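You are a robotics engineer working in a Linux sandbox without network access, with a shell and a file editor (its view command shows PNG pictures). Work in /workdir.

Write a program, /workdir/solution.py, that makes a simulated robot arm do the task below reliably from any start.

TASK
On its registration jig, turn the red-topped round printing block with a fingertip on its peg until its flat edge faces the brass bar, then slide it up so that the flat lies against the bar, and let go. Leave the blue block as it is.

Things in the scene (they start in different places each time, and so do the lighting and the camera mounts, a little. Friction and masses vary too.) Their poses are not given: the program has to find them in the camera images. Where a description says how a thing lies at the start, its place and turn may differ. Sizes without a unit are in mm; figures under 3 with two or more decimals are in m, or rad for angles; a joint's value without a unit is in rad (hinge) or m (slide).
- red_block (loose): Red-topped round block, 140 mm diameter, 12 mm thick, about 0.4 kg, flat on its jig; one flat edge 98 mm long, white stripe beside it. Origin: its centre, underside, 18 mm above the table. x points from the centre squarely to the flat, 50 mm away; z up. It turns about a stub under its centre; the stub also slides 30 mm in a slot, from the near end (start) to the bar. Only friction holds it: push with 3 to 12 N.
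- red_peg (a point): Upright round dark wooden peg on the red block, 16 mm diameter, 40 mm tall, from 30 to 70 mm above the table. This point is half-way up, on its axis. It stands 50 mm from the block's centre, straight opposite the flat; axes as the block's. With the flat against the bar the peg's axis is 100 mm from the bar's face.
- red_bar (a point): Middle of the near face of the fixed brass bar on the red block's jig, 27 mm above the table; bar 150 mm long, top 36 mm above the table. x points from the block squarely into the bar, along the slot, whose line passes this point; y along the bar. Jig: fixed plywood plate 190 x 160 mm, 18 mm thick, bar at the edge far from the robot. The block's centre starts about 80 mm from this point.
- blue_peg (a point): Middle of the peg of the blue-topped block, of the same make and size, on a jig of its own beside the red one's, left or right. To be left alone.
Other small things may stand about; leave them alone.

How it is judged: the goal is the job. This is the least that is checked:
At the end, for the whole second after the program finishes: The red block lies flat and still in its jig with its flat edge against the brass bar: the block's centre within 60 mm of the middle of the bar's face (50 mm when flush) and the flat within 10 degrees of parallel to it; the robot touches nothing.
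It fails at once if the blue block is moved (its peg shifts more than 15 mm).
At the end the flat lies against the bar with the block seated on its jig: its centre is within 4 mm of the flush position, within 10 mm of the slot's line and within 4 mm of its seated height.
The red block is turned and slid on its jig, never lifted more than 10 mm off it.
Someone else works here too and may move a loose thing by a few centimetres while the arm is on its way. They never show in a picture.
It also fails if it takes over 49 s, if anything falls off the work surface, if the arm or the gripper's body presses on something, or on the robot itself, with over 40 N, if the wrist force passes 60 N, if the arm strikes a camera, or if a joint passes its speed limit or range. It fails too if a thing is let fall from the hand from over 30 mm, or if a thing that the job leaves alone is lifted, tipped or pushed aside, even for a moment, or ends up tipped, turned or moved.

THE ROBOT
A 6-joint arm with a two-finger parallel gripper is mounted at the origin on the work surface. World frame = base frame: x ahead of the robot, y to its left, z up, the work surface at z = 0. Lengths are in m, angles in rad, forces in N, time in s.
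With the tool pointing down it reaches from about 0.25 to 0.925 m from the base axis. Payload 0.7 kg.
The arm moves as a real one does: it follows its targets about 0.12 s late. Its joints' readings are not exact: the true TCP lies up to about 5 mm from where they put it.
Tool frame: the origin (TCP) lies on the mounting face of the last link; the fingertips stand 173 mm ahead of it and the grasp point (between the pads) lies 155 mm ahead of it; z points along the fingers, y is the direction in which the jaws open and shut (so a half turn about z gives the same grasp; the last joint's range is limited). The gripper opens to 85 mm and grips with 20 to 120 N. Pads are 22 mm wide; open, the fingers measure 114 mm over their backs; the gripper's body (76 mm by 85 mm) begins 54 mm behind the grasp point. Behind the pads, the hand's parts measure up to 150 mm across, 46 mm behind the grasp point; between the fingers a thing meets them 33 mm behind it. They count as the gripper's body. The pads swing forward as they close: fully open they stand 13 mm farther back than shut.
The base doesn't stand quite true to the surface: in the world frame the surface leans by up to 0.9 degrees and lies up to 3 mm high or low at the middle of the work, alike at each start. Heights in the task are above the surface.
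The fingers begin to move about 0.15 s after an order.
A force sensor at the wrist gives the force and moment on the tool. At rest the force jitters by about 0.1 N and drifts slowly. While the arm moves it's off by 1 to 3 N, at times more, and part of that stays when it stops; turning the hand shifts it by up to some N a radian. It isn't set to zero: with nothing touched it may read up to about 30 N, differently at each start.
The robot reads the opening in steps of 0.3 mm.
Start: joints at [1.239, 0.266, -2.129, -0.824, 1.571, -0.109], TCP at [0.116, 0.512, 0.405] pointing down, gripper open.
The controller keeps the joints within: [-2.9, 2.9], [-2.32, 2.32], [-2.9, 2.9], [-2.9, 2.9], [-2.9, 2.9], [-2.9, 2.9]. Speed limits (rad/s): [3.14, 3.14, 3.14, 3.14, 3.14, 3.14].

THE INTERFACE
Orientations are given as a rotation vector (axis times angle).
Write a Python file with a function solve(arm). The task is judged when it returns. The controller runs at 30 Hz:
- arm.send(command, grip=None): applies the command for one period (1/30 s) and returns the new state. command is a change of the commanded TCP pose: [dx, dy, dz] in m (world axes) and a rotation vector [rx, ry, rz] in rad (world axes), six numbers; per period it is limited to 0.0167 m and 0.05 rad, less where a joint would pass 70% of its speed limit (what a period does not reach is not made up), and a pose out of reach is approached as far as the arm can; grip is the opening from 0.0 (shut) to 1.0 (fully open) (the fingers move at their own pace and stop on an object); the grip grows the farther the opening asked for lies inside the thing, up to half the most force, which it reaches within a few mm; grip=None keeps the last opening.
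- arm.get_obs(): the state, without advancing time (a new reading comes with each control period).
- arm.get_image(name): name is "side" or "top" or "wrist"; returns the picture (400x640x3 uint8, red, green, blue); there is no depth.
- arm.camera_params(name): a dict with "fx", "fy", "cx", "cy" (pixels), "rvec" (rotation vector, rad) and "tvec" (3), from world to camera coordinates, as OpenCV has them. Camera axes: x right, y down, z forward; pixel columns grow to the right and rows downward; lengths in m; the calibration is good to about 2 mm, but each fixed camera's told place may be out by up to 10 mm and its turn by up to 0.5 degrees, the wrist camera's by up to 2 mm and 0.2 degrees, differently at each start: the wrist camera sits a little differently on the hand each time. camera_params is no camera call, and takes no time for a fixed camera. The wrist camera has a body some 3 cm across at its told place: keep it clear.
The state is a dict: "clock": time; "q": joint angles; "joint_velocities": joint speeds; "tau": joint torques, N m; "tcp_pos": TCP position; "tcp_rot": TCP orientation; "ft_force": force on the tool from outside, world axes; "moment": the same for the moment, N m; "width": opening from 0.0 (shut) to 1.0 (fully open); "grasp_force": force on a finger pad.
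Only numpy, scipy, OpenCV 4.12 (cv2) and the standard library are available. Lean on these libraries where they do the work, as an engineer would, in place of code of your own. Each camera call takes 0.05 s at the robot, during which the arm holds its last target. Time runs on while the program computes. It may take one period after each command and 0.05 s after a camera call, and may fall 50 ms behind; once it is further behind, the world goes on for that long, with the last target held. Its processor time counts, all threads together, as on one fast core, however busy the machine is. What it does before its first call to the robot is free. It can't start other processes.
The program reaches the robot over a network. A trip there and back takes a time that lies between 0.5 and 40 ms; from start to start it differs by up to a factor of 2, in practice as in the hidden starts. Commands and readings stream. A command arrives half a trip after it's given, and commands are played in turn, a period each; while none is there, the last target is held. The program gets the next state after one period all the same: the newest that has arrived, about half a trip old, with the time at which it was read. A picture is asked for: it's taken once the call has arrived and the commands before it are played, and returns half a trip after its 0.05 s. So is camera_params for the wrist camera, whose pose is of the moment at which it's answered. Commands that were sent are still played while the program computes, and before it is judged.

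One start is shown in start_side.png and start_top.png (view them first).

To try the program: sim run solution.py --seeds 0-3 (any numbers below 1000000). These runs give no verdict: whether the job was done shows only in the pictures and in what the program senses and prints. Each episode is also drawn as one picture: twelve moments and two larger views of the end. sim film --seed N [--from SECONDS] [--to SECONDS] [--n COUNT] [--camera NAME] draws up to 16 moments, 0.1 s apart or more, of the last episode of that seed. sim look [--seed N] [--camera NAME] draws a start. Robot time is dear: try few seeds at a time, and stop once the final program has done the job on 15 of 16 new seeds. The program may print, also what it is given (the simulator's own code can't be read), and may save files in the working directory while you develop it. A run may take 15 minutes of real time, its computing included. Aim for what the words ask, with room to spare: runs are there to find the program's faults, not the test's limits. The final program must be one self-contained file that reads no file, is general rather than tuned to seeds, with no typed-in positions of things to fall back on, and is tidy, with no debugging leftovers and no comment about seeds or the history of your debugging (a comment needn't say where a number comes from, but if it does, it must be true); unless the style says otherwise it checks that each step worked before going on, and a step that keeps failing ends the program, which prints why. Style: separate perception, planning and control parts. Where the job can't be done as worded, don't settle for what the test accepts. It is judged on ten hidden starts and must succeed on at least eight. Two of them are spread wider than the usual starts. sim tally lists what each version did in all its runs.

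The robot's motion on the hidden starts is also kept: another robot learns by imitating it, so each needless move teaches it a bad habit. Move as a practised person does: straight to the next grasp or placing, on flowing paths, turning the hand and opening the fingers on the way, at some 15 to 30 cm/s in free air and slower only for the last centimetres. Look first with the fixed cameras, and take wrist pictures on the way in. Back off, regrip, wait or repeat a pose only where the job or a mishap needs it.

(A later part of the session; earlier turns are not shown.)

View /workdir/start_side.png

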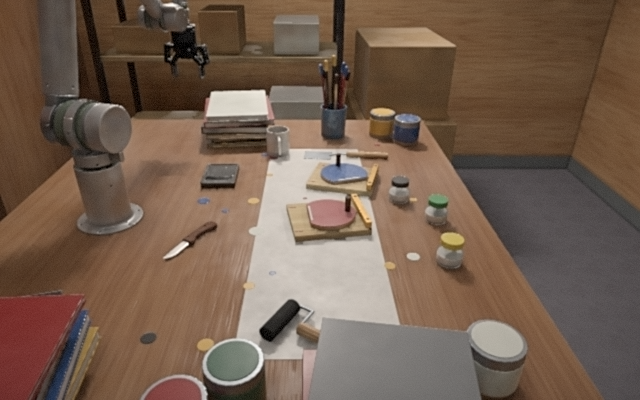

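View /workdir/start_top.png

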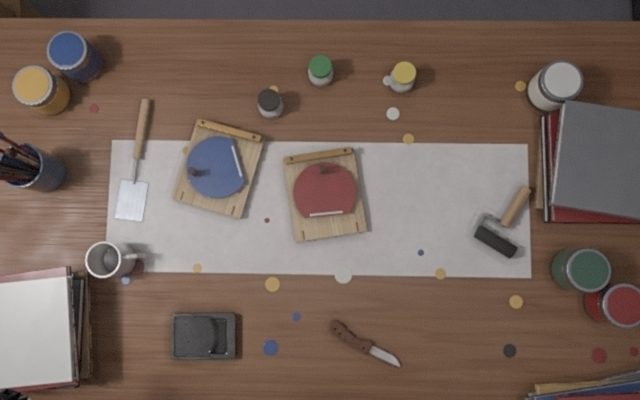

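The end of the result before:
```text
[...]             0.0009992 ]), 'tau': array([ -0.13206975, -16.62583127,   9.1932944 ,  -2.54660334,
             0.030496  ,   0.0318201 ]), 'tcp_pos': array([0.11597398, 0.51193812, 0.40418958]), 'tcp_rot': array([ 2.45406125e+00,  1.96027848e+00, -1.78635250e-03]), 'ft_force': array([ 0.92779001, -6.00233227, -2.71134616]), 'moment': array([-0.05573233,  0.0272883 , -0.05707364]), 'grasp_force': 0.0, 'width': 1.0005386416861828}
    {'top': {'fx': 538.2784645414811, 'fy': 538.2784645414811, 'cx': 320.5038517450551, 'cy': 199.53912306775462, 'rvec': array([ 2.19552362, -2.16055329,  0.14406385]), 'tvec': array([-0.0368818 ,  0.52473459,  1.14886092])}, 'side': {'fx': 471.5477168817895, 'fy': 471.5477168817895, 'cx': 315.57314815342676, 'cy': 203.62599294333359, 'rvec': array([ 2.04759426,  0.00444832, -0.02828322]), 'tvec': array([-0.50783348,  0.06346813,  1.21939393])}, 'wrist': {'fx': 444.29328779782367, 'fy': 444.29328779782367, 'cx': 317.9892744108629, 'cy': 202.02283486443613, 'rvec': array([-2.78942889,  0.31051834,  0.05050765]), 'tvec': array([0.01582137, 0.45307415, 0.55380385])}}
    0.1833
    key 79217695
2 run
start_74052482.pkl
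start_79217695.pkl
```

```bash
cd /workdir; python3 -c "
import pickle,numpy as np,glob
from scipy.spatial.transform import Rotation as R
np.set_printoptions(precision=4,suppress=True)
for f in glob.glob('data/*.pkl'):
  d=pickle.load(open(f,'rb'));o=d['obs']
  Rt=R.from_rotvec(o['tcp_rot']).as_matrix();print(Rt)
  for n in ('top','side','wrist'):
    p=d[n][1];Rc=R.from_rotvec(p['rvec']).as_matrix();C=-Rc.T@p['tvec'];print(n,C,Rc[2])
  print(Rt.T@(C-o['tcp_pos']));print(Rt.T@Rc.T)
"
```

```text
[[ 0.2209  0.9753 -0.0004]
 [ 0.9753 -0.2209 -0.0013]
 [-0.0013 -0.0002 -1.    ]]
top [ 0.405  -0.0221  1.2201] [ 0.1028 -0.0014 -0.9947]
side [ 0.5186 -1.0432  0.6105] [ 0.0032  0.8824 -0.4704]
wrist [0.1181 0.5992 0.3732] [-0.0711 -0.3223 -0.944 ]
[ 0.0856 -0.0172  0.0309]
[[ 0.0013 -0.9444 -0.3288]
 [ 1.      0.0007  0.002 ]
 [-0.0017 -0.3288  0.9444]]
[[ 0.221   0.9753 -0.0004]
 [ 0.9753 -0.221  -0.0013]
 [-0.0013 -0.0002 -1.    ]]
top [0.3992 0.     1.1988] [ 0.107  -0.0242 -0.994 ]
side [ 0.5352 -1.0461  0.6066] [-0.0221  0.8882 -0.4588]
wrist [0.1181 0.5992 0.3732] [-0.0711 -0.3223 -0.944 ]
[ 0.0856 -0.0172  0.0309]
[[ 0.0013 -0.9444 -0.3288]
 [ 1.      0.0007  0.002 ]
 [-0.0017 -0.3288  0.9444]]
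```

```bash
cd /workdir; python3 -c "
import cv2,numpy as np
C=[(322,162),(241,217),(389,226),(221,200),(187,221),(394,173)]
I=[]
for i,(x,y) in enumerate(C):
  im=cv2.imread(f'pics/look_{i+1}.png');I.append(cv2.resize(im[y-65:y+65,x-65:x+65],None,fx=4,fy=4,interpolation=cv2.INTER_CUBIC))
  h=cv2.cvtColor(im,cv2.COLOR_BGR2HSV);print(im[y,x][::-1],h[y,x],im[310,420][::-1],h[310,420])
cv2.imwrite('m.png',np.vstack([np.hstack(I[:3]),np.hstack(I[3:])]))"
```

View /workdir/m.png

```text
[116  54  56] [179 136 116] [114  84  67] [ 11 105 114]
[114  55  55] [  0 132 114] [115  83  66] [ 10 109 115]
[125  54  54] [  0 145 125] [112  80  60] [ 12 118 112]
[137  72  73] [  0 121 137] [108  83  68] [ 11  94 108]
[114  50  51] [  0 143 114] [131  97  80] [ 10  99 131]
[108  52  52] [  0 132 108] [114  87  70] [ 12  98 114]
```

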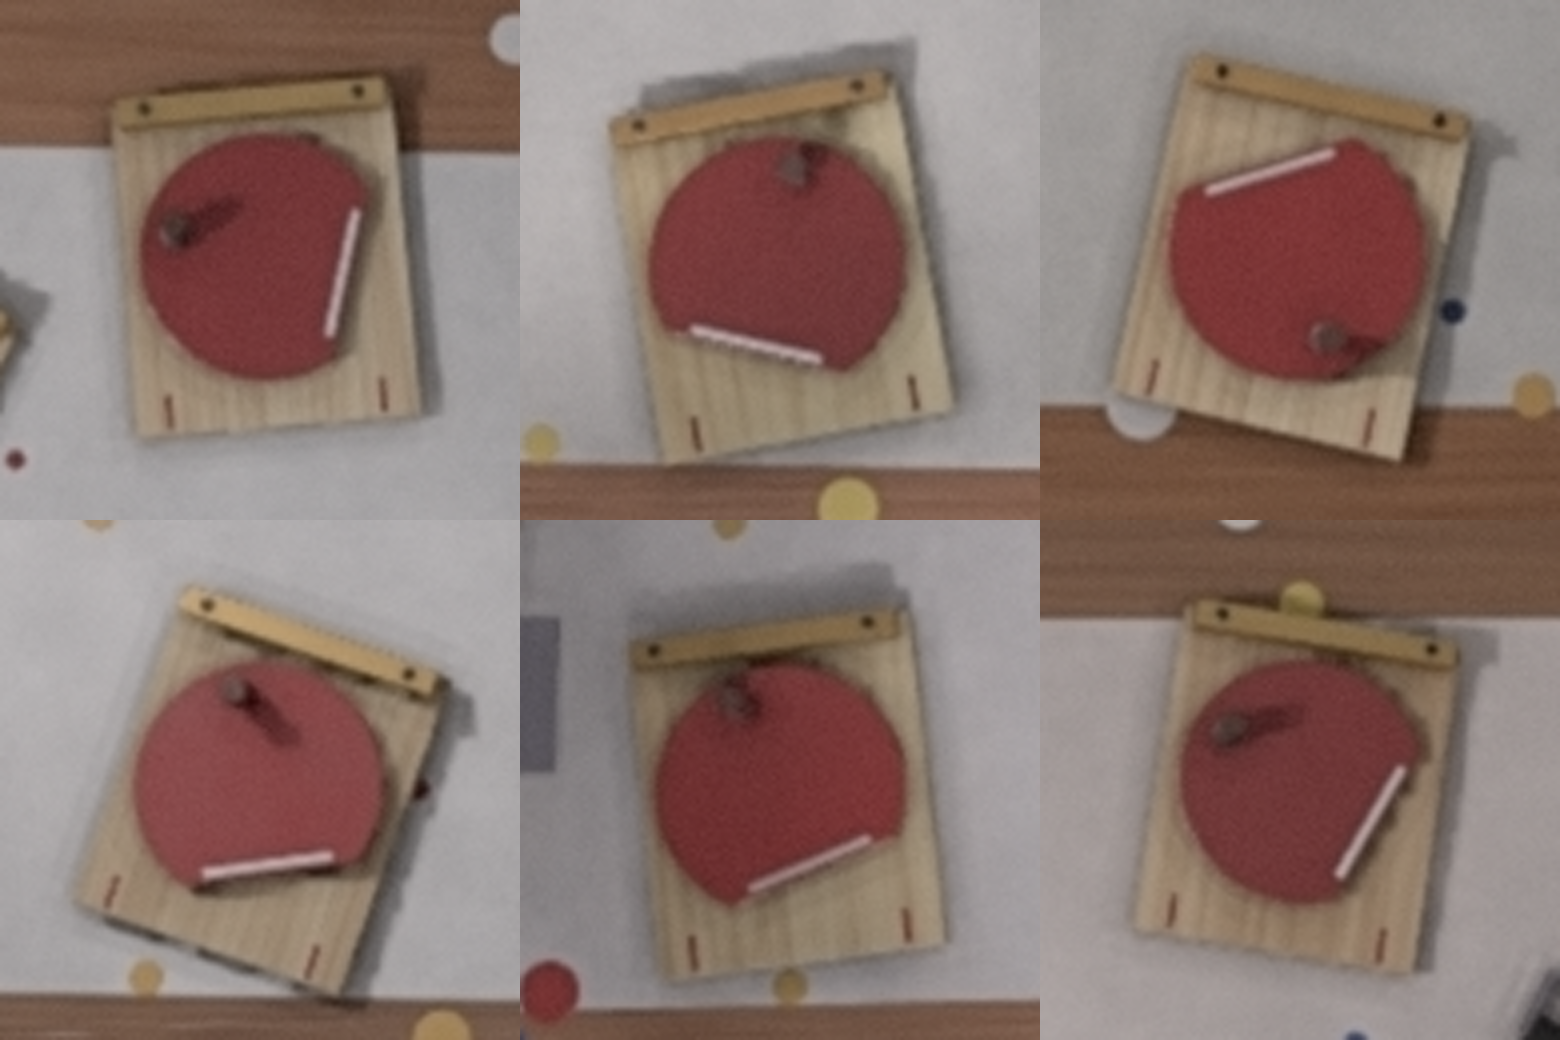

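```bash
cd /workdir; cat > dev/hover.py <<'E'
import numpy as np, pickle, cv2
from scipy.spatial.transform import Rotation as R
def back(p,uv,z):
    Rc=R.from_rotvec(p['rvec']).as_matrix();C=-Rc.T@p['tvec']
    d=np.c_[(uv[:,0]-p['cx'])/p['fx'],(uv[:,1]-p['cy'])/p['fy'],np.ones(len(uv))]@Rc
    return (C+d*((z-C[2])/d[:,2:]))[:,:2]
def solve(arm):
    im=arm.get_image('top');p=arm.camera_params('top');f=im.astype(np.float32)
    m=(((f[...,0]-2*f[...,1]+f[...,2])/(f[...,0]+10))>0.27).astype(np.uint8)
    best=None
    for c in cv2.findContours(m,cv2.RETR_EXTERNAL,cv2.CHAIN_APPROX_NONE)[0]:
        if len(c)<80: continue
        P=back(p,c[:,0].astype(float),0.03).astype(np.float32)*1000
        (x,y),r=cv2.minEnclosingCircle(P);M=cv2.moments(cv2.convexHull(P))
        if best is None or abs(r-70)<best[0]: best=(abs(r-70),np.array([x,y])/1000,np.arctan2(y-M['m01']/M['m00'],x-M['m10']/M['m00']))
    _,c,psi=best;print(best)
    th=psi+np.pi;s=np.sign(np.sin(th));t=s*np.array([-np.sin(th),np.cos(th)])
    xy=c+0.05*np.array([np.cos(th),np.sin(th)])-0.03*t;yaw=np.arctan2(-t[1],-t[0])
    o=arm.get_obs();Rt=R.from_rotvec(o['tcp_rot']).as_matrix();cur=np.r_[o['tcp_pos'],np.arctan2(Rt[1,0],Rt[0,0])]
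    log=[];pics=[]
    def snap(tag):
        t0=arm.get_obs()['clock'];im=arm.get_image('wrist');o=arm.get_obs();cp=arm.camera_params('wrist');pics.append((tag,im,cp,o,t0,arm.get_obs()['clock']));print(tag,t0,o['clock'],arm.get_obs()['clock'])
    def go(g,T,mid=()):
        nonlocal cur
        n=int(T*30);a=cur.copy()
        for i in range(1,n+1):
            u=i/n;q=a+(g-a)*(3*u*u-2*u**3);d=q-cur;cur=q
            log.append((cur.copy(),arm.send([*d[:3],0,0,d[3]],0.0)))
            if i in mid: snap('move')
    go(np.r_[xy,0.38,yaw],3.3);go(cur,0.5);snap('still')
    go(cur+[0.04,0.04,0,0],0.5);go(cur-[0.08,0.08,0,0],0.8,(14,));go(np.r_[xy,0.32,yaw],0.7);go(cur,0.5);snap('still')
    go(np.r_[xy,0.27,yaw],0.6);go(cur,0.5);snap('still')
    side=(arm.get_image('side'),arm.camera_params('side'))
    print(cur,log[-1][1])
    pickle.dump(dict(top=(im,p),side=side,pics=pics,log=log),open(f'data/hover_{int(c[0]*1000)}.pkl','wb'))
E
sim run dev/hover.py --seeds 0-1; python3 -c "
import pickle,glob,cv2,numpy as np
cols=[np.vstack([p[1] for p in pickle.load(open(f,'rb'))['pics']]) for f in sorted(glob.glob('data/hover*'))]
cv2.imwrite('m.png',np.hstack(cols)[...,::-1])"
```

View /workdir/m.png

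```text
seed 0: ran (9.08 s)
  peaks (forces smoothed over 0.04 s; joint_speed as a share of its limit): {'wrist_N': 1.3, 'joint_speed': 0.34}
  printed:
    (0.16178131103515625, array([0.38063776, 0.60872241]), np.float64(-3.031059579912967))
    still 3.8583 3.925 3.925
    move 4.8917 4.95 4.9583
    still 6.4917 6.55 6.5583
    still 7.6583 7.725 7.725
    [ 0.43364187  0.5844209   0.27       -1.46026325] {'clock': 7.6583, 'q': array([ 0.85379055,  0.80948173, -1.6185839 , -0.85728208,  1.57079611,
            2.31411557]), 'joint_velocities': array([ 1.83676194e-04, -4.14223907e-04, -9.93461905e-04, -5.40801660e-04,
            6.71508392e-05, -1.62375259e-03]), 'tau': array([-6.66642273e+00, -2.52300224e+01,  3.94436692e+00, -3.56468568e+00,
            3.77746104e-03, -5.20001049e-01]), 'tcp_pos': array([0.43382839, 0.58461697, 0.27025793]), 'tcp_rot': array([-2.34068442e+00,  2.09540464e+00, -7.34365881e-08]), 'ft_force': array([  3.24166221,  -0.34599718, -10.62640925]), 'moment': array([-0.02106065, -0.00663144, -0.00312611]), 'grasp_force': 0.0, 'width': 0.0}
seed 1: ran (9.11 s)
  peaks (forces smoothed over 0.04 s; joint_speed as a share of its limit): {'wrist_N': 1.28, 'joint_speed': 0.17}
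  printed:
    (1.7872848510742188, array([0.48321747, 0.14600159]), np.float64(2.893024724865435))
    still 3.8583 3.9167 3.925
    move 4.8917 4.95 4.9667
    still 6.5 6.5667 6.575
    still 7.675 7.7417 7.75
    [0.53906124 0.16277875 0.27       1.3222284 ] {'clock': 7.675, 'q': array([ 0.19173512,  0.61256352, -2.14664573, -1.18825689,  1.57079488,
           -1.13055304]), 'joint_velocities': array([-6.13811244e-04,  8.83967227e-06, -2.30741694e-03, -2.28376865e-03,
           -3.44882296e-04, -1.15813361e-03]), 'tau': array([ 6.42940956e+00, -1.83422940e+01,  1.96772825e+00, -3.57132415e+00,
           -4.31822345e-03,  5.19625377e-01]), 'tcp_pos': array([0.53922677, 0.1629015 , 0.2703008 ]), 'tcp_rot': array([-2.47957378e+00, -1.92895900e+00,  2.19611926e-04]), 'ft_force': array([ 0.89069345, -6.0720235 , -2.5958508 ]), 'moment': array([-0.06365034,  0.01350028, -0.05952461]), 'grasp_force': 0.0, 'width': 0.0}
seed 0 drawn, picture: /workdir/pics/film_4_0.png
seed 1 drawn, picture: /workdir/pics/film_4_1.png
2 run
```

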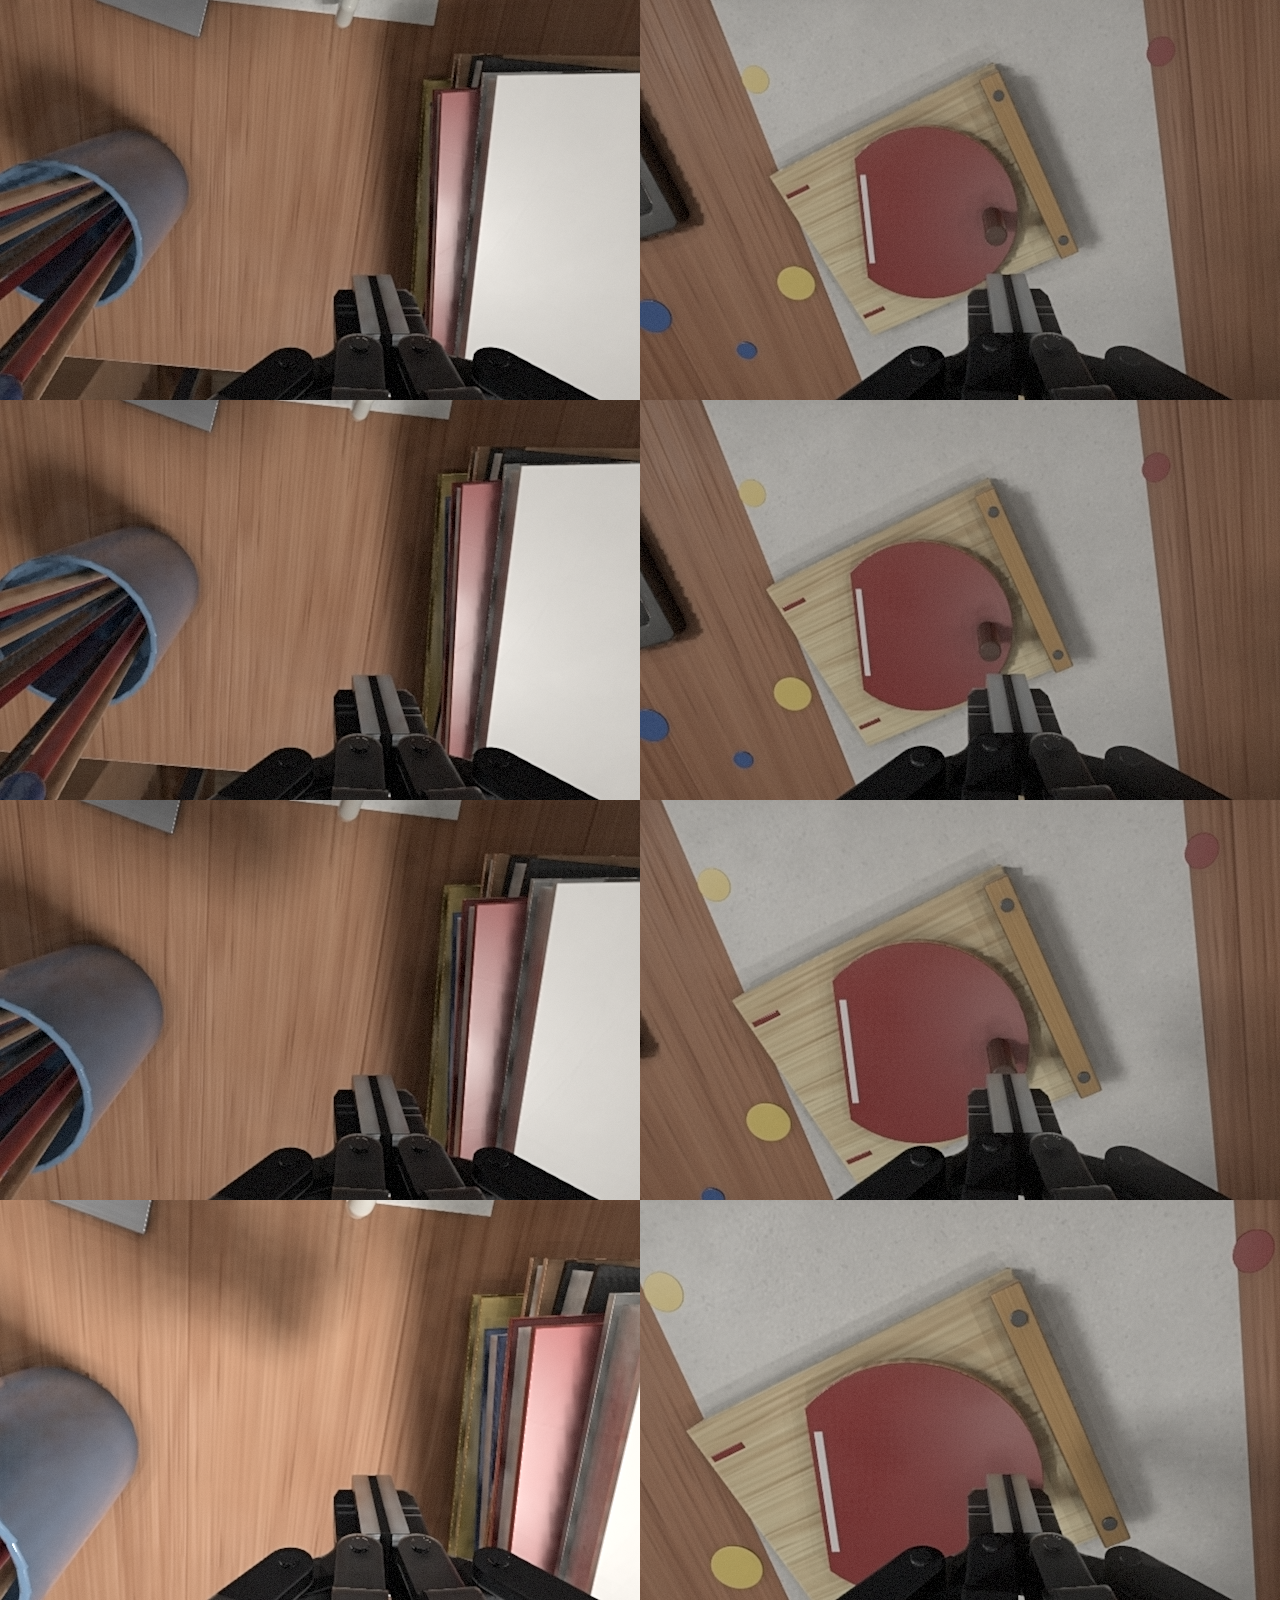

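```bash
cd /workdir; python3 -c "
import pickle,glob,cv2,numpy as np
a=pickle.load(open('data/hover_380.pkl','rb'))['pics'][3][1][250:400,290:470]
b=pickle.load(open('data/start_74052482.pkl','rb'))['wrist'][0]
s=pickle.load(open('data/hover_483.pkl','rb'))['side'][0][90:190,270:390]
g=lambda x:(255*(cv2.resize(x,(720,600),interpolation=cv2.INTER_CUBIC)/255.)**0.6).astype(np.uint8)
cv2.imwrite('m.png',np.vstack([np.hstack([g(a),g(s)]),np.hstack([g(b[250:400,110:290]),g(b[250:400,450:630])])])[...,::-1])"
```

View /workdir/m.png

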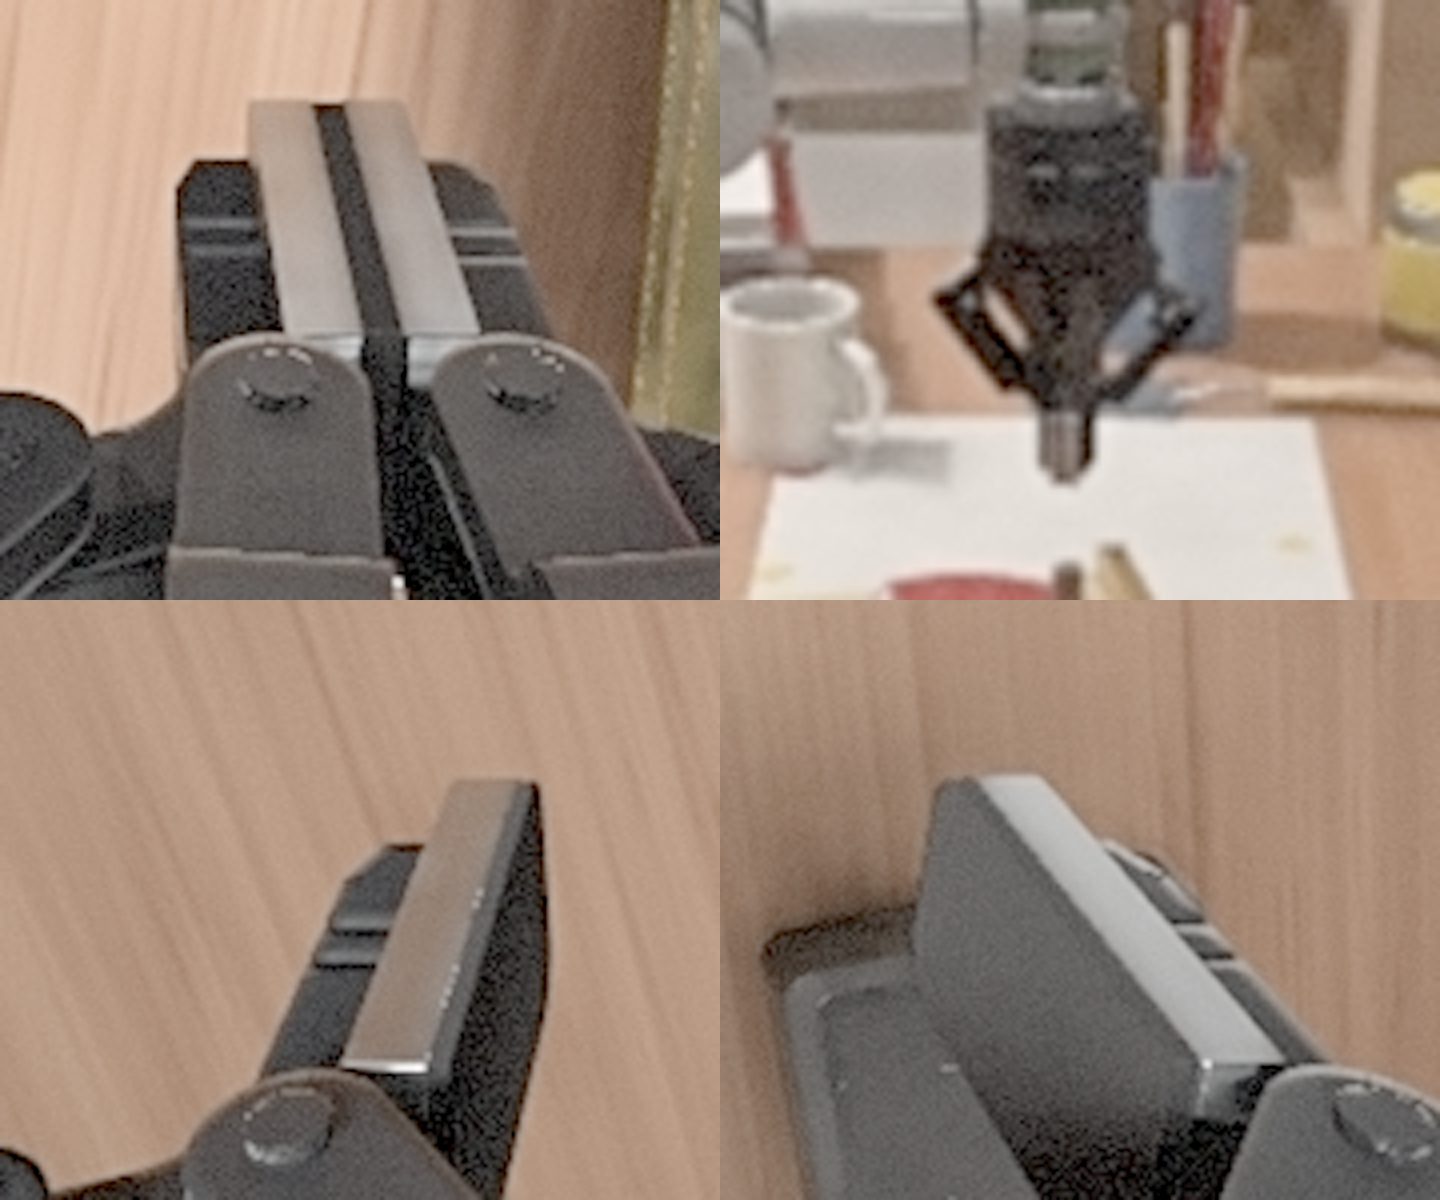

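```bash
cd /workdir; cat > dev/a.py <<'E'
import pickle,cv2,numpy as np
from scipy.spatial.transform import Rotation as R
np.set_printoptions(precision=4,suppress=True,linewidth=200)
d=pickle.load(open('data/hover_483.pkl','rb'))
out=[]
for k in (0,2):
  _,im,p,o,_,_=d['pics'][k]
  g=(np.arange(800)-400)*0.0003
  X,Y=np.meshgrid(.483+g,.146-g);P=np.stack([X,Y,X*0+.03],-1)@R.from_rotvec(p['rvec']).as_matrix().T+p['tvec']
  w=cv2.remap(im,(P[...,0]/P[...,2]*p['fx']+p['cx']).astype('f4'),(P[...,1]/P[...,2]*p['fy']+p['cy']).astype('f4'),cv2.INTER_CUBIC)
  f=w.astype('f4');red=np.clip(80+2*(f[...,0]-2*f[...,1]+f[...,2]),0,255);yel=np.clip(3*(f[...,1]-f[...,2])+40,0,255)
  out.append(np.vstack([w,np.dstack([red if k else yel]*3).astype('u1')]))
cv2.imwrite('m.png',np.hstack(out)[...,::-1])
for c,o in d['log'][::4]: print(round(o['clock'],3),c[:3],o['tcp_pos'],o['ft_force'].round(1))
E
python3 dev/a.py; python3 -c "import matplotlib"
```

View /workdir/m.png

```text
0.092 [0.1161 0.5118 0.4042] [0.116  0.5119 0.4042] [ 1.  -6.1 -2.8]
0.225 [0.1191 0.5094 0.404 ] [0.116  0.5119 0.4042] [ 1.  -6.  -2.9]
0.358 [0.1258 0.5038 0.4036] [0.1187 0.5102 0.4035] [ 0.6 -5.6 -2.8]
0.492 [0.1359 0.4955 0.403 ] [0.1263 0.5038 0.4031] [ 0.6 -5.5 -2.2]
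0.625 [0.1491 0.4846 0.4023] [0.1372 0.4947 0.4031] [ 0.6 -5.2 -2.9]
0.758 [0.165  0.4715 0.4014] [0.151  0.4833 0.4026] [ 0.8 -5.3 -3.8]
0.892 [0.1833 0.4564 0.4003] [0.1673 0.4699 0.4018] [ 0.7 -6.  -2.7]
1.025 [0.2036 0.4396 0.3992] [0.1858 0.4546 0.4008] [ 0.4 -6.  -2.7]
1.158 [0.2257 0.4214 0.3979] [0.2062 0.4377 0.3996] [-0.1 -6.4 -3.9]
1.292 [0.2491 0.4021 0.3966] [0.2283 0.4194 0.3984] [ 0.7 -6.  -1.7]
1.425 [0.2736 0.3819 0.3952] [0.2518 0.4    0.3971] [ 2.5 -5.2 -3.3]
1.558 [0.2987 0.3611 0.3937] [0.2763 0.3798 0.3957] [ 0.5 -5.6 -2.6]
1.692 [0.3243 0.34   0.3923] [0.3013 0.3588 0.395 ] [ 0.5 -6.2 -3.1]
1.825 [0.3499 0.3189 0.3908] [0.3259 0.337  0.3953] [ 1.4 -5.1 -1.1]
1.958 [0.3752 0.298  0.3894] [0.3497 0.3148 0.3923] [ 0.8 -5.9 -3.2]
2.092 [0.3999 0.2776 0.388 ] [0.3748 0.2941 0.3908] [ 1.5 -5.8 -3.1]
2.225 [0.4236 0.258  0.3866] [0.3993 0.274  0.3897] [ 2.6 -5.2 -3. ]
2.358 [0.4461 0.2395 0.3853] [0.4229 0.2547 0.389 ] [ 1.  -5.7 -2.1]
2.492 [0.4668 0.2224 0.3841] [0.4451 0.2364 0.3878] [ 1.4 -5.4 -2.8]
2.625 [0.4857 0.2068 0.3831] [0.4656 0.2195 0.3867] [ 1.1 -5.5 -1.9]
2.758 [0.5022 0.1932 0.3821] [0.4846 0.2043 0.3855] [ 0.4 -6.3 -1.4]
2.892 [0.5161 0.1818 0.3813] [0.5022 0.1915 0.3838] [ 0.7 -5.6 -2.5]
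3.025 [0.527  0.1727 0.3807] [0.5165 0.1807 0.3822] [ 1.2 -6.6 -2.7]
3.158 [0.5346 0.1665 0.3803] [0.5275 0.1721 0.3812] [ 1.5 -6.4 -2.8]
3.292 [0.5386 0.1632 0.38  ] [0.5348 0.1663 0.3807] [ 1.4 -5.6 -3.1]
3.425 [0.5391 0.1628 0.38  ] [0.5384 0.1634 0.3805] [ 1.4 -5.8 -2.6]
3.558 [0.5391 0.1628 0.38  ] [0.539  0.163  0.3805] [ 1.  -5.8 -2.8]
3.692 [0.5391 0.1628 0.38  ] [0.539  0.163  0.3805] [ 1.  -5.9 -2.8]
3.825 [0.5391 0.1628 0.38  ] [0.539  0.163  0.3806] [ 1.  -5.8 -2.9]
4.025 [0.5432 0.1669 0.38  ] [0.5393 0.163  0.3806] [ 0.1 -5.8 -2.9]
4.158 [0.5571 0.1808 0.38  ] [0.5461 0.1659 0.381 ] [ 0.7 -6.7 -2.3]
4.292 [0.572  0.1958 0.38  ] [0.5601 0.1789 0.3809] [ 1.3 -6.  -2.4]
4.425 [0.5791 0.2028 0.38  ] [0.574  0.1928 0.3805] [ 1.3 -6.3 -2. ]
4.558 [0.5731 0.1969 0.38  ] [0.5789 0.1992 0.3799] [ 0.5 -5.7 -3.3]
4.692 [0.5583 0.182  0.38  ] [0.573 0.197 0.378] [ 2.1 -5.8 -3.6]
4.825 [0.5391 0.1628 0.38  ] [0.5572 0.1834 0.378 ] [ 1.3 -5.2 -3.2]
5.033 [0.5198 0.1435 0.38  ] [0.5319 0.1577 0.3791] [ 0.7 -6.  -2.3]
5.167 [0.505  0.1287 0.38  ] [0.5191 0.1444 0.3791] [ 0.8 -6.3 -2.5]
5.3 [0.4991 0.1228 0.38  ] [0.5057 0.1307 0.3794] [ 0.3 -6.8 -2.5]
5.433 [0.5029 0.1266 0.3743] [0.5006 0.125  0.3799] [ 1.  -6.5 -3.3]
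5.567 [0.5121 0.1358 0.3605] [0.503  0.1259 0.3754] [ 1.7 -6.2 -1.6]
5.7 [0.5233 0.147  0.3436] [0.512  0.1339 0.3598] [ 0.4 -6.4 -3.2]
5.833 [0.5333 0.1571 0.3286] [0.5232 0.1448 0.3428] [ 1.2 -5.9 -2.7]
5.967 [0.5388 0.1625 0.3204] [0.5327 0.1542 0.3279] [ 0.1 -6.1 -3.5]
6.1 [0.5391 0.1628 0.32  ] [0.5378 0.1599 0.3206] [ 1.1 -5.5 -3. ]
6.233 [0.5391 0.1628 0.32  ] [0.5387 0.1617 0.3206] [ 0.7 -5.6 -2.7]
6.367 [0.5391 0.1628 0.32  ] [0.5389 0.1623 0.3209] [ 0.5 -6.  -2.9]
6.5 [0.5391 0.1628 0.32  ] [0.5389 0.1626 0.3211] [ 0.8 -6.  -2.8]
6.708 [0.5391 0.1628 0.3137] [0.5392 0.1629 0.3203] [ 0.3 -6.4 -2. ]
6.842 [0.5391 0.1628 0.2991] [0.541  0.1632 0.315 ] [ 1.1 -5.4 -2.8]
6.975 [0.5391 0.1628 0.283 ] [0.5408 0.1632 0.2996] [ 0.2 -5.5 -2.4]
7.108 [0.5391 0.1628 0.2717] [0.5407 0.1632 0.2833] [ 0.6 -4.9 -2.5]
7.242 [0.5391 0.1628 0.27  ] [0.5401 0.1631 0.2723] [ 0.8 -6.3 -3.7]
7.375 [0.5391 0.1628 0.27  ] [0.5396 0.163  0.2705] [ 0.8 -5.9 -2.5]
7.508 [0.5391 0.1628 0.27  ] [0.5394 0.1629 0.2705] [ 0.7 -6.1 -2.5]
7.642 [0.5391 0.1628 0.27  ] [0.5393 0.1629 0.2703] [ 0.8 -6.1 -2.6]
Traceback (most recent call last):
  File "<string>", line 1, in <module>
    import matplotlib
ModuleNotFoundError: No module named 'matplotlib'
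```

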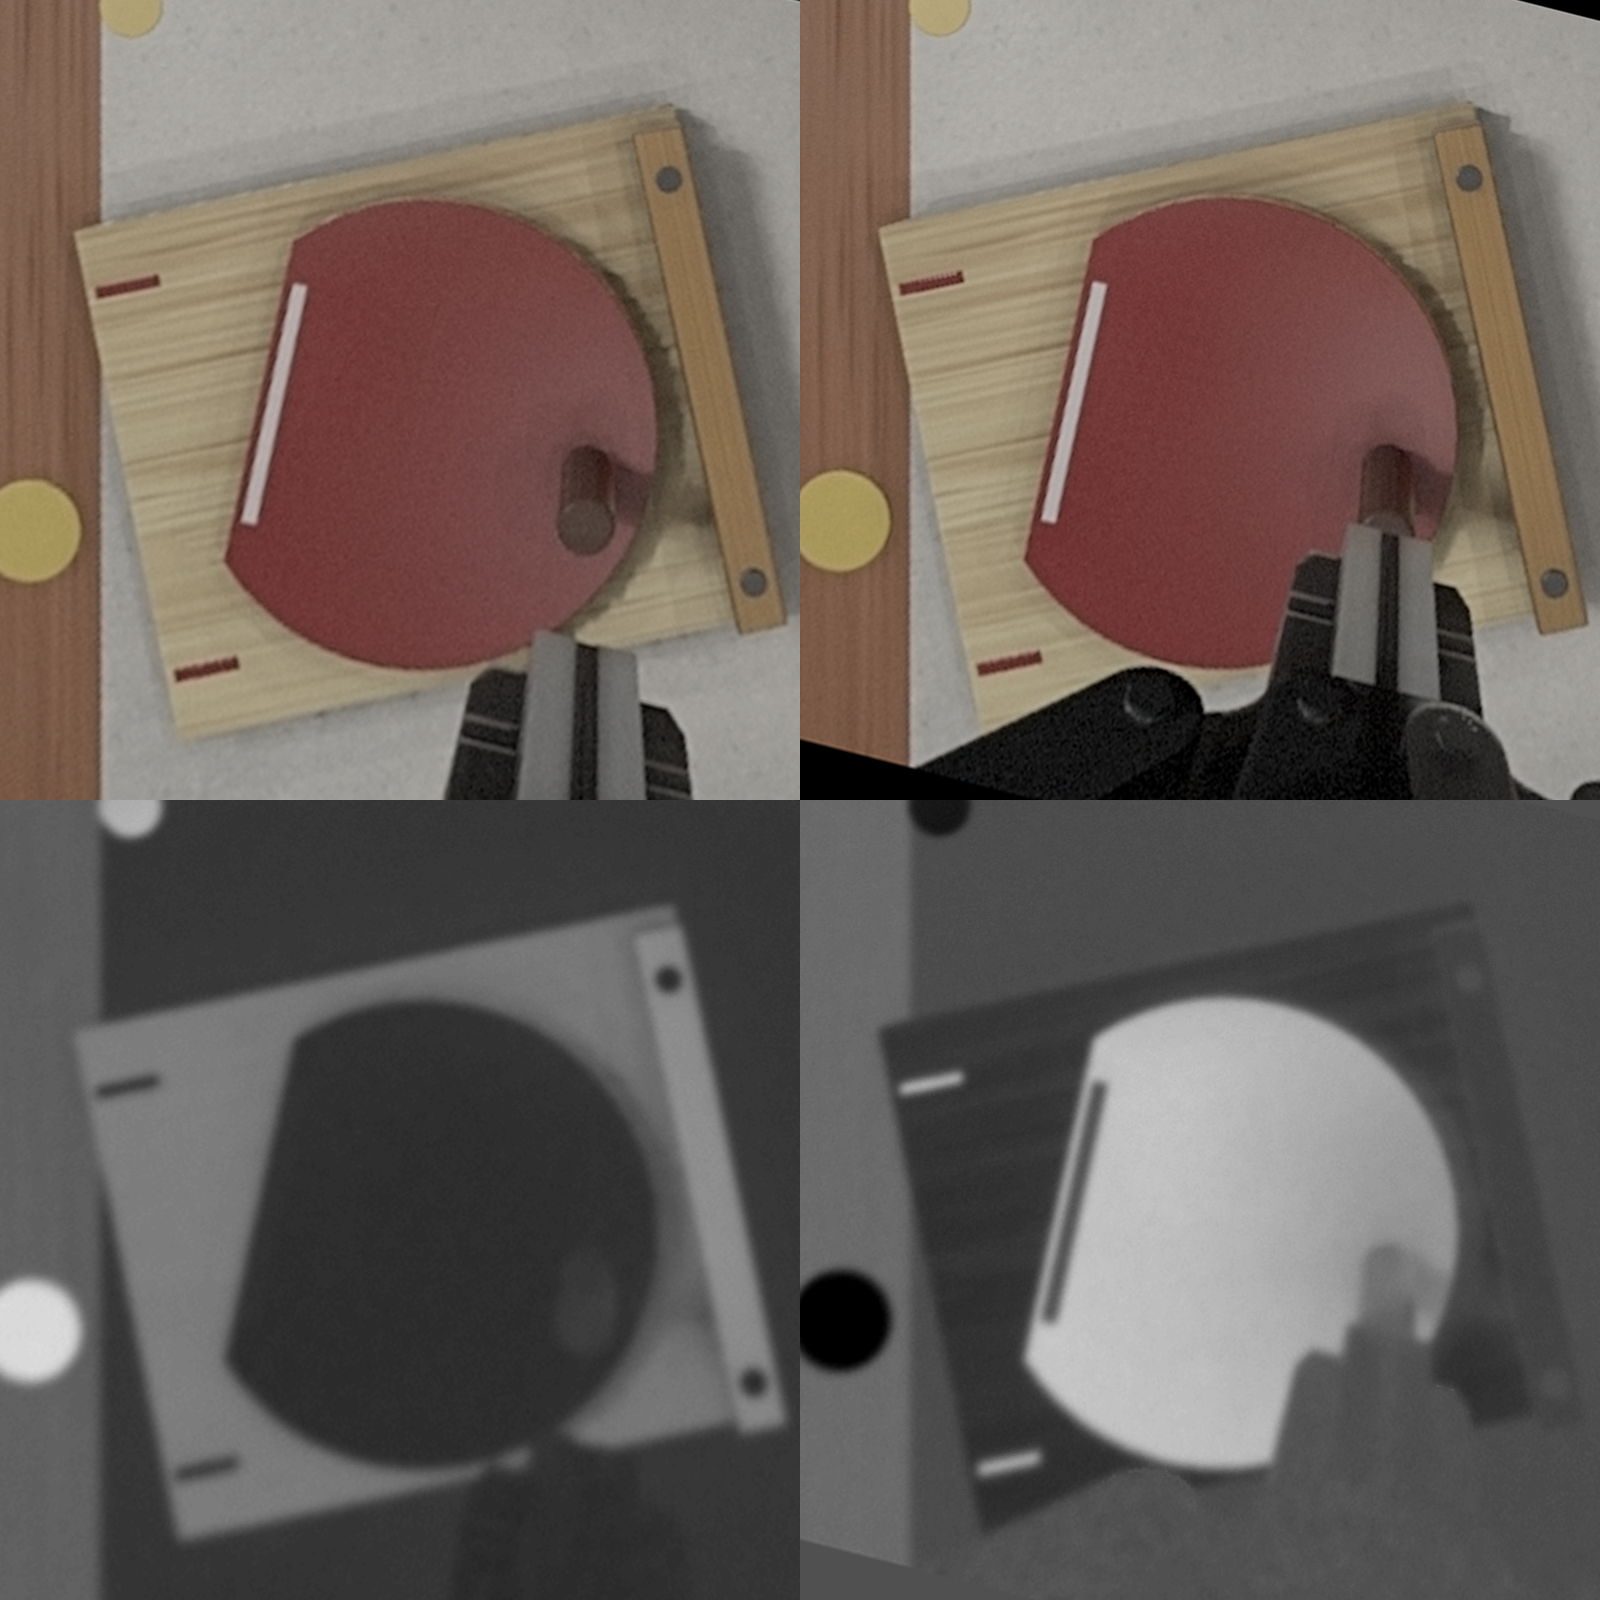

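```bash
cd /workdir; cat > solution.py <<'E'
"""Turn the red printing block by its peg and slide its flat against the brass bar.

The shut fingers serve as one fingertip; the peg is pushed, never gripped. The
fingertip sweeps the peg the short way round, which keeps the block's stub at
the near end of its slot, then steps behind the peg and pushes until it feels
the bar.

Units are m, rad, N and s. A "pose" is the fingertip's [x, y, z, yaw] with the
tool pointing down, yaw being the heading of the tool's x axis.
"""
from dataclasses import dataclass, replace

import cv2
import numpy as np
from scipy.interpolate import CubicHermiteSpline
from scipy.ndimage import gaussian_filter1d, map_coordinates
from scipy.optimize import least_squares
from scipy.spatial.transform import Rotation, Slerp

# The block and its jig.
BLOCK_RADIUS = 0.070
BLOCK_TOP = 0.030           # above the table
FLAT_OFFSET = 0.050         # from the block's centre
STRIPE_EDGE = 0.043         # inner edge of the white stripe, from the centre
STRIPE_HALF_LENGTH = 0.032  # the part of it that is measured
PEG_OFFSET = 0.050
PEG_RADIUS = 0.008
SLOT_LENGTH = 0.030
BAR_RISE = 0.006            # the bar's top above the block's top
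SCREW_SETBACK = 0.007       # the bar's two screws, behind its face
SCREW_SPACING = 0.120

# The robot.
PERIOD = 1 / 30
CAMERA_TIME = 0.05
FINGER_LENGTH = 0.173
TIP_HALF_X = 0.011          # half size of the shut fingertips along tool x
TIP_HALF_Y = 0.0145         # and along tool y
SHOULDER_OFFSET = 0.057     # the tool's distance from the plane of the first joint
WRIST_RANGE = 2.8
HAND_OUTLINE = np.array([   # the shut hand in the wrist picture, with a margin (pixels)
    (195, 400), (275, 335), (320, 335), (320, 278), (342, 262), (402, 262),
    (426, 278), (440, 335), (505, 335), (630, 400)], np.int32)


class Mishap(Exception):
    """A step did not work; the message says why."""


def heading(angle):
    """Unit vector(s) in the table's plane."""
    return np.stack([np.cos(angle), np.sin(angle)], axis=-1)


def leftward(angle):
    return heading(angle + np.pi / 2)


def wrap(angle):
    return (angle + np.pi) % (2 * np.pi) - np.pi


# ---------------------------------------------------------------- perception

@dataclass(frozen=True)
class Block:
    centre: np.ndarray
    top: float              # height of the red face
    yaw: float              # from the centre to the flat

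    @property
    def peg(self):
        return self.centre - PEG_OFFSET * heading(self.yaw)


@dataclass(frozen=True)
class Bar:
    middle: np.ndarray      # of the near face
    yaw: float              # along the slot, into the bar


@dataclass(frozen=True)
class Scene:
    block: Block
    bar: Bar

    @property
    def skew(self):
        """How far the flat is turned away from the bar."""
        return wrap(self.block.yaw - self.bar.yaw)

    @property
    def gap(self):
        """How far the block's centre is short of the flush position."""
        return (self.bar.middle - self.block.centre) @ heading(self.bar.yaw) - FLAT_OFFSET


class View:
    """A picture with its camera's pose, read at points of level planes."""

    def __init__(self, image, lens, rotation, place, hidden=None):
        self.focal = np.array([lens["fx"], lens["fy"]])
        self.principal = np.array([lens["cx"], lens["cy"]])
        self.axes = rotation.as_matrix()
        self.place = place
        red, green, blue = cv2.split(image.astype(np.float32))
        self.redness = red - 2 * green + blue
        self.red_share = self.redness / (red + 10)
        self.whiteness = blue
        self.brassiness = red - 0.6 * blue
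        self.clear = np.ones(image.shape[:2], np.float32)
        if hidden is not None:
            cv2.fillPoly(self.clear, [hidden], 0)

    def sample(self, channel, xy, z):
        """The channel at a 2-D array of points at height z, and which of them are seen."""
        rays = (xy - self.place[:2]) @ self.axes[:2] + (z - self.place[2]) * self.axes[2]
        pixels = (rays[..., :2] / rays[..., 2:] * self.focal + self.principal).astype(np.float32)
        values = cv2.remap(channel, pixels, None, cv2.INTER_LINEAR, borderMode=cv2.BORDER_REPLICATE)
        return values, cv2.remap(self.clear, pixels, None, cv2.INTER_NEAREST) > 0

    def shift_plane(self, xy, z, new_z):
        """Where the lines of sight through points at height z meet height new_z."""
        return self.place[:2] + (xy - self.place[:2]) * (new_z - self.place[2]) / (z - self.place[2])


def square_grid(middle, reach, step):
    ticks = np.arange(-reach, reach + step / 2, step)
    return middle + np.stack(np.meshgrid(ticks, ticks, indexing="ij"), axis=-1)


def find_rises(view, channel, points, directions, z, reach):
    """Near each point, where the channel rises most steeply along the given direction."""
    step, least_rise = 0.0002, 12
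    offsets = np.arange(-reach, reach + step / 2, step)
    lines = points[:, None] + offsets[:, None] * np.reshape(directions, (-1, 1, 2))
    values, seen = view.sample(channel, lines, z)
    peak = gaussian_filter1d(values, 0.0008 / step, axis=1, order=1, mode="nearest").argmax(axis=1)
    good = seen.all(axis=1) & (values.max(axis=1) - values[:, 0] > least_rise)
    return lines[np.arange(len(lines)), peak][good]


def red_discs(view, middle, reach, z, count=3):
    """Centres of the places that look most like a red disc of the block's size."""
    step = 0.003
    grid = square_grid(middle, reach, step)
    share, seen = view.sample(view.red_share, grid, z)
    red = np.where(seen, np.clip(share / 0.35, 0, 1) - 0.5, 0).astype(np.float32)
    radius = np.linalg.norm(square_grid(0, BLOCK_RADIUS + 0.014, step), axis=-1)
    template = np.select([radius < BLOCK_RADIUS, radius < BLOCK_RADIUS + 0.014], [1.0, -1.0])
    score = cv2.filter2D(red, -1, template.astype(np.float32), borderType=cv2.BORDER_CONSTANT)
    for _ in range(count):
        centre = grid[np.unravel_index(score.argmax(), score.shape)]
        yield centre
        score[np.linalg.norm(grid - centre, axis=-1) < BLOCK_RADIUS] = -np.inf


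def stripe_direction(view, centre, z):
    """Rough yaw of a block: the side on which a straight white band borders the red."""
    yaws = np.radians(np.arange(0, 360, 2))
    along = np.linspace(-STRIPE_HALF_LENGTH, STRIPE_HALF_LENGTH, 17)[:, None] * leftward(yaws)[:, None]

    def band(offset):
        return view.sample(view.whiteness, centre + along + (STRIPE_EDGE + offset) * heading(yaws)[:, None], z)

    inside, inside_seen = band(-0.005)
    bands, seen = zip(*(band(offset) for offset in (0.0, 0.0025, 0.005)))
    contrast = (np.max(bands, axis=0) - inside) * (inside_seen & np.all(seen, axis=0))
    return yaws[contrast.sum(axis=1).argmax()]


def fit_block(view, guess, reach, height_doubt):
    """Fit the block to the edges of its rim and stripe; None if they are not there."""
    outward = heading(guess.yaw + np.radians(np.arange(51, 310, 3)))
    rim = find_rises(view, view.redness, guess.centre + BLOCK_RADIUS * outward, -outward, guess.top, reach)
    along = np.linspace(-STRIPE_HALF_LENGTH, STRIPE_HALF_LENGTH, 40)[:, None] * leftward(guess.yaw)
    stripe = find_rises(view, view.whiteness, guess.centre + STRIPE_EDGE * heading(guess.yaw) + along,
                        heading(guess.yaw), guess.top, reach)

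    def misfit_mm(x):
        on_rim, on_stripe = (view.shift_plane(p, guess.top, x[2]) - x[:2] for p in (rim, stripe))
        return np.concatenate([1000 * (np.linalg.norm(on_rim, axis=1) - BLOCK_RADIUS),
                               1000 * (on_stripe @ heading(x[3]) - STRIPE_EDGE),
                               [(x[2] - guess.top) / height_doubt]])

    fit = least_squares(misfit_mm, [*guess.centre, guess.top, guess.yaw], loss="soft_l1", f_scale=0.4,
                        x_scale=[0.001, 0.001, 0.001, 0.02], ftol=1e-4, max_nfev=20)
    close = np.abs(fit.fun[:-1]) < 1.5
    if close[:len(rim)].sum() < 20 or close[len(rim):].sum() < 15 or close.mean() < 0.7:
        return None
    return Block(fit.x[:2], fit.x[2], wrap(fit.x[3]))


def find_block(view, middle, reach, z, height_doubt):
    """The red disc with a white stripe within reach of a point, or None."""
    for centre in red_discs(view, middle, reach, z):
        block = fit_block(view, Block(centre, z, stripe_direction(view, centre, z)), 0.007, height_doubt)
        block = block and fit_block(view, block, 0.004, height_doubt)
        if block:
            return block
    return None


def find_bar(view, block, about_yaw, spread):
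    """The bar of the block's jig, from the two dark screws in the brass, or None."""
    step, reach, least_contrast = 0.001, 0.130, 5
    grid = square_grid(block.centre, reach, step)
    brass, seen = view.sample(view.brassiness, grid, block.top + BAR_RISE)
    disc = cv2.getStructuringElement(cv2.MORPH_ELLIPSE, (13, 13))
    spots = cv2.morphologyEx(cv2.GaussianBlur(brass, (0, 0), 1), cv2.MORPH_BLACKHAT, disc)
    spots = cv2.GaussianBlur(spots, (0, 0), 2) - cv2.GaussianBlur(spots, (0, 0), 5)
    spots *= cv2.erode(seen.astype(np.uint8), disc)

    yaws, gaps = np.meshgrid(about_yaw + np.arange(-spread, spread, 0.01),
                             np.arange(-0.003, SLOT_LENGTH + 0.005, step))
    middles = (gaps + FLAT_OFFSET + SCREW_SETBACK).reshape(-1, 1) * heading(yaws.ravel())
    half = SCREW_SPACING / 2 * leftward(yaws.ravel())
    cells = (np.stack([middles + half, middles - half]) + reach) / step
    score = map_coordinates(spots, np.moveaxis(cells, -1, 0), order=1).min(axis=0)
    if score.max() < least_contrast:
        return None

    screws = []
    for i, j in np.rint(cells[:, score.argmax()]).astype(int):
        window = np.s_[i - 6:i + 7, j - 6:j + 7]
        weights = np.maximum(spots[window] - 0.4 * spots[window].max(), 0)
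        screws.append(np.average(grid[window].reshape(-1, 2), axis=0, weights=weights.ravel()))
    across = screws[0] - screws[1]
    if abs(np.linalg.norm(across) - SCREW_SPACING) > 0.004:
        return None
    yaw = np.arctan2(-across[0], across[1])
    return Bar(np.mean(screws, axis=0) - SCREW_SETBACK * heading(yaw), yaw)


def camera_pose(params):
    """A camera's rotation (camera to world) and place."""
    rotation = Rotation.from_rotvec(params["rvec"]).inv()
    return rotation, -rotation.apply(params["tvec"])


class Eyes:
    """Takes the pictures and keeps the latest estimate of the scene."""

    def __init__(self, arm, hand):
        self.arm, self.hand = arm, hand
        self.scene = None
        self.lens = arm.camera_params("wrist")
        rotation, place = camera_pose(self.lens)
        tool_rotation, tool_place = hand.tool_at(hand.clock)
        self.mount_rotation = tool_rotation.inv() * rotation
        self.mount_place = tool_rotation.inv().apply(place - tool_place)

    def survey(self):
        """Find the block and its bar with the fixed cameras, anywhere in front of the arm."""
        for name in ("top", "top", "side"):
            params = self.arm.camera_params(name)
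            view = View(self.arm.get_image(name), params, *camera_pose(params))
            block = find_block(view, np.array([0.5, 0.0]), 0.6, BLOCK_TOP, height_doubt=1e-5)
            bar = block and find_bar(view, block, np.arctan2(block.centre[1], block.centre[0]), np.pi / 2)
            if bar:
                self.scene = Scene(block, bar)
                return self.scene
        raise Mishap("the fixed cameras do not show the red block and its bar")

    def look(self, height_doubt=0.005):
        """Measure the block with the wrist camera, and the bar too if it is in view."""
        image = self.arm.get_image("wrist")
        self.hand.record(self.arm.get_obs())
        rotation, place = self.hand.tool_at(self.hand.clock - CAMERA_TIME)
        view = View(image, self.lens, rotation * self.mount_rotation,
                    place + rotation.apply(self.mount_place), HAND_OUTLINE)
        block = find_block(view, self.scene.block.centre, 0.15, self.scene.block.top, height_doubt)
        if not block:
            raise Mishap("the wrist camera does not show the red block")
        self.scene = Scene(block, find_bar(view, block, self.scene.bar.yaw, 0.1) or self.scene.bar)
        return self.scene
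E
cat > dev/b.py <<'E'
import sys;sys.path.insert(0,'.')
from solution import *
import pickle,glob,time
cv2.setNumThreads(1)
np.set_printoptions(precision=4,suppress=True,linewidth=200)
def rep(tag,im,p,mid,reach,hd,hid=None):
    t=time.process_time();v=View(im,p,*camera_pose(p),hid);b=find_block(v,np.array(mid),reach,.03,hd);t1=time.process_time()
    r=b and find_bar(v,b,0,1.57)
    print(tag,b and (b.centre,round(float(b.top),4),round(float(np.degrees(b.yaw)),2)),r and (r.middle,round(float(np.degrees(r.yaw)),2),'gap %.1f lat %.1f'%(Scene(b,r).gap*1e3,1e3*(b.centre-r.middle)@leftward(r.yaw))),'%.0f+%.0f ms'%((t1-t)*1e3,(time.process_time()-t1)*1e3))
    return v,b
for f in sorted(glob.glob('data/start*')):
    d=pickle.load(open(f,'rb'))
    for n in('top','side'): rep(n,*d[n],[.5,0],.6,1e-5)
for i in range(1,7): rep(i,cv2.imread(f'pics/look_{i}.png')[...,::-1],d['top'][1],[.5,0],.6,5e-2)
d=pickle.load(open('data/hover_483.pkl','rb'))
for tag,im,p,o,t0,t2 in d['pics']: rep(tag,im,p,[.483,.146],.15,.005,HAND_OUTLINE);print(o['clock'],o['tcp_pos'],camera_pose(p)[1]-o['tcp_pos'])
for c,o in d['log']:
    if 4.8<o['clock']<5.05: print(o['clock'],o['tcp_pos'])
E
OPENBLAS_NUM_THREADS=1 python3 dev/b.py
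```

```text
top (array([ 0.6161, -0.027 ]), 0.03, -101.95) (array([ 0.6962, -0.0204]), 5.22, 'gap 30.4 lat 0.7') 54+15 ms
side None None 96+0 ms
top (array([0.4832, 0.1457]), 0.03, 168.03) (array([0.5613, 0.162 ]), 11.38, 'gap 29.8 lat -0.6') 51+13 ms
side None None 93+0 ms
1 (array([ 0.6178, -0.0322]), -0.0039, -101.5) (array([ 0.6991, -0.0247]), 5.94, 'gap 31.6 lat 1.0') 53+13 ms
2 (array([0.4842, 0.1478]), 0.0139, 168.01) (array([0.5636, 0.1643]), 11.47, 'gap 31.1 lat -0.3') 51+13 ms
3 (array([ 0.4756, -0.1754]), 0.0296, 18.02) (array([ 0.5535, -0.1923]), -11.79, 'gap 29.7 lat 0.6') 52+13 ms
4 (array([0.5238, 0.1973]), -0.0179, -170.96) (array([0.5995, 0.1735]), -17.93, 'gap 29.4 lat -0.6') 54+13 ms
5 (array([0.4729, 0.2713]), -0.0197, -156.01) (array([0.5511, 0.2832]), 8.67, 'gap 29.1 lat 0.1') 56+13 ms
6 (array([ 0.5949, -0.1966]), -0.0142, -120.01) (array([ 0.673 , -0.2092]), -8.61, 'gap 29.1 lat 0.8') 51+13 ms
still (array([0.4901, 0.1365]), 0.0323, 167.79) (array([0.5685, 0.1528]), 11.92, 'gap 30.2 lat 0.2') 19+12 ms
3.9167 [0.539  0.163  0.3806] [ 0.0044  0.0872 -0.0309]
move (array([0.4818, 0.1282]), 0.0326, 167.81) (array([0.5602, 0.1445]), 11.9, 'gap 30.1 lat 0.3') 19+12 ms
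4.95 [0.5396 0.1656 0.3785] [ 0.0028  0.0861 -0.031 ]
still (array([0.4901, 0.1371]), 0.0322, 167.77) (array([0.5685, 0.1535]), 11.93, 'gap 30.1 lat 0.2') 17+12 ms
6.5667 [0.539  0.1627 0.321 ] [ 0.0044  0.0872 -0.0309]
still (array([0.4901, 0.1376]), 0.0324, 167.75) (array([0.5685, 0.1543]), 12.06, 'gap 30.2 lat 0.0') 19+13 ms
7.7417 [0.5392 0.1629 0.2703] [ 0.0044  0.0872 -0.0309]
4.825 [0.5572 0.1834 0.378 ]
4.8583 [0.5527 0.1789 0.3782]
4.8917 [0.548  0.1741 0.3783]
5.0 [0.5342 0.1601 0.3788]
5.0333 [0.5319 0.1577 0.3791]
```

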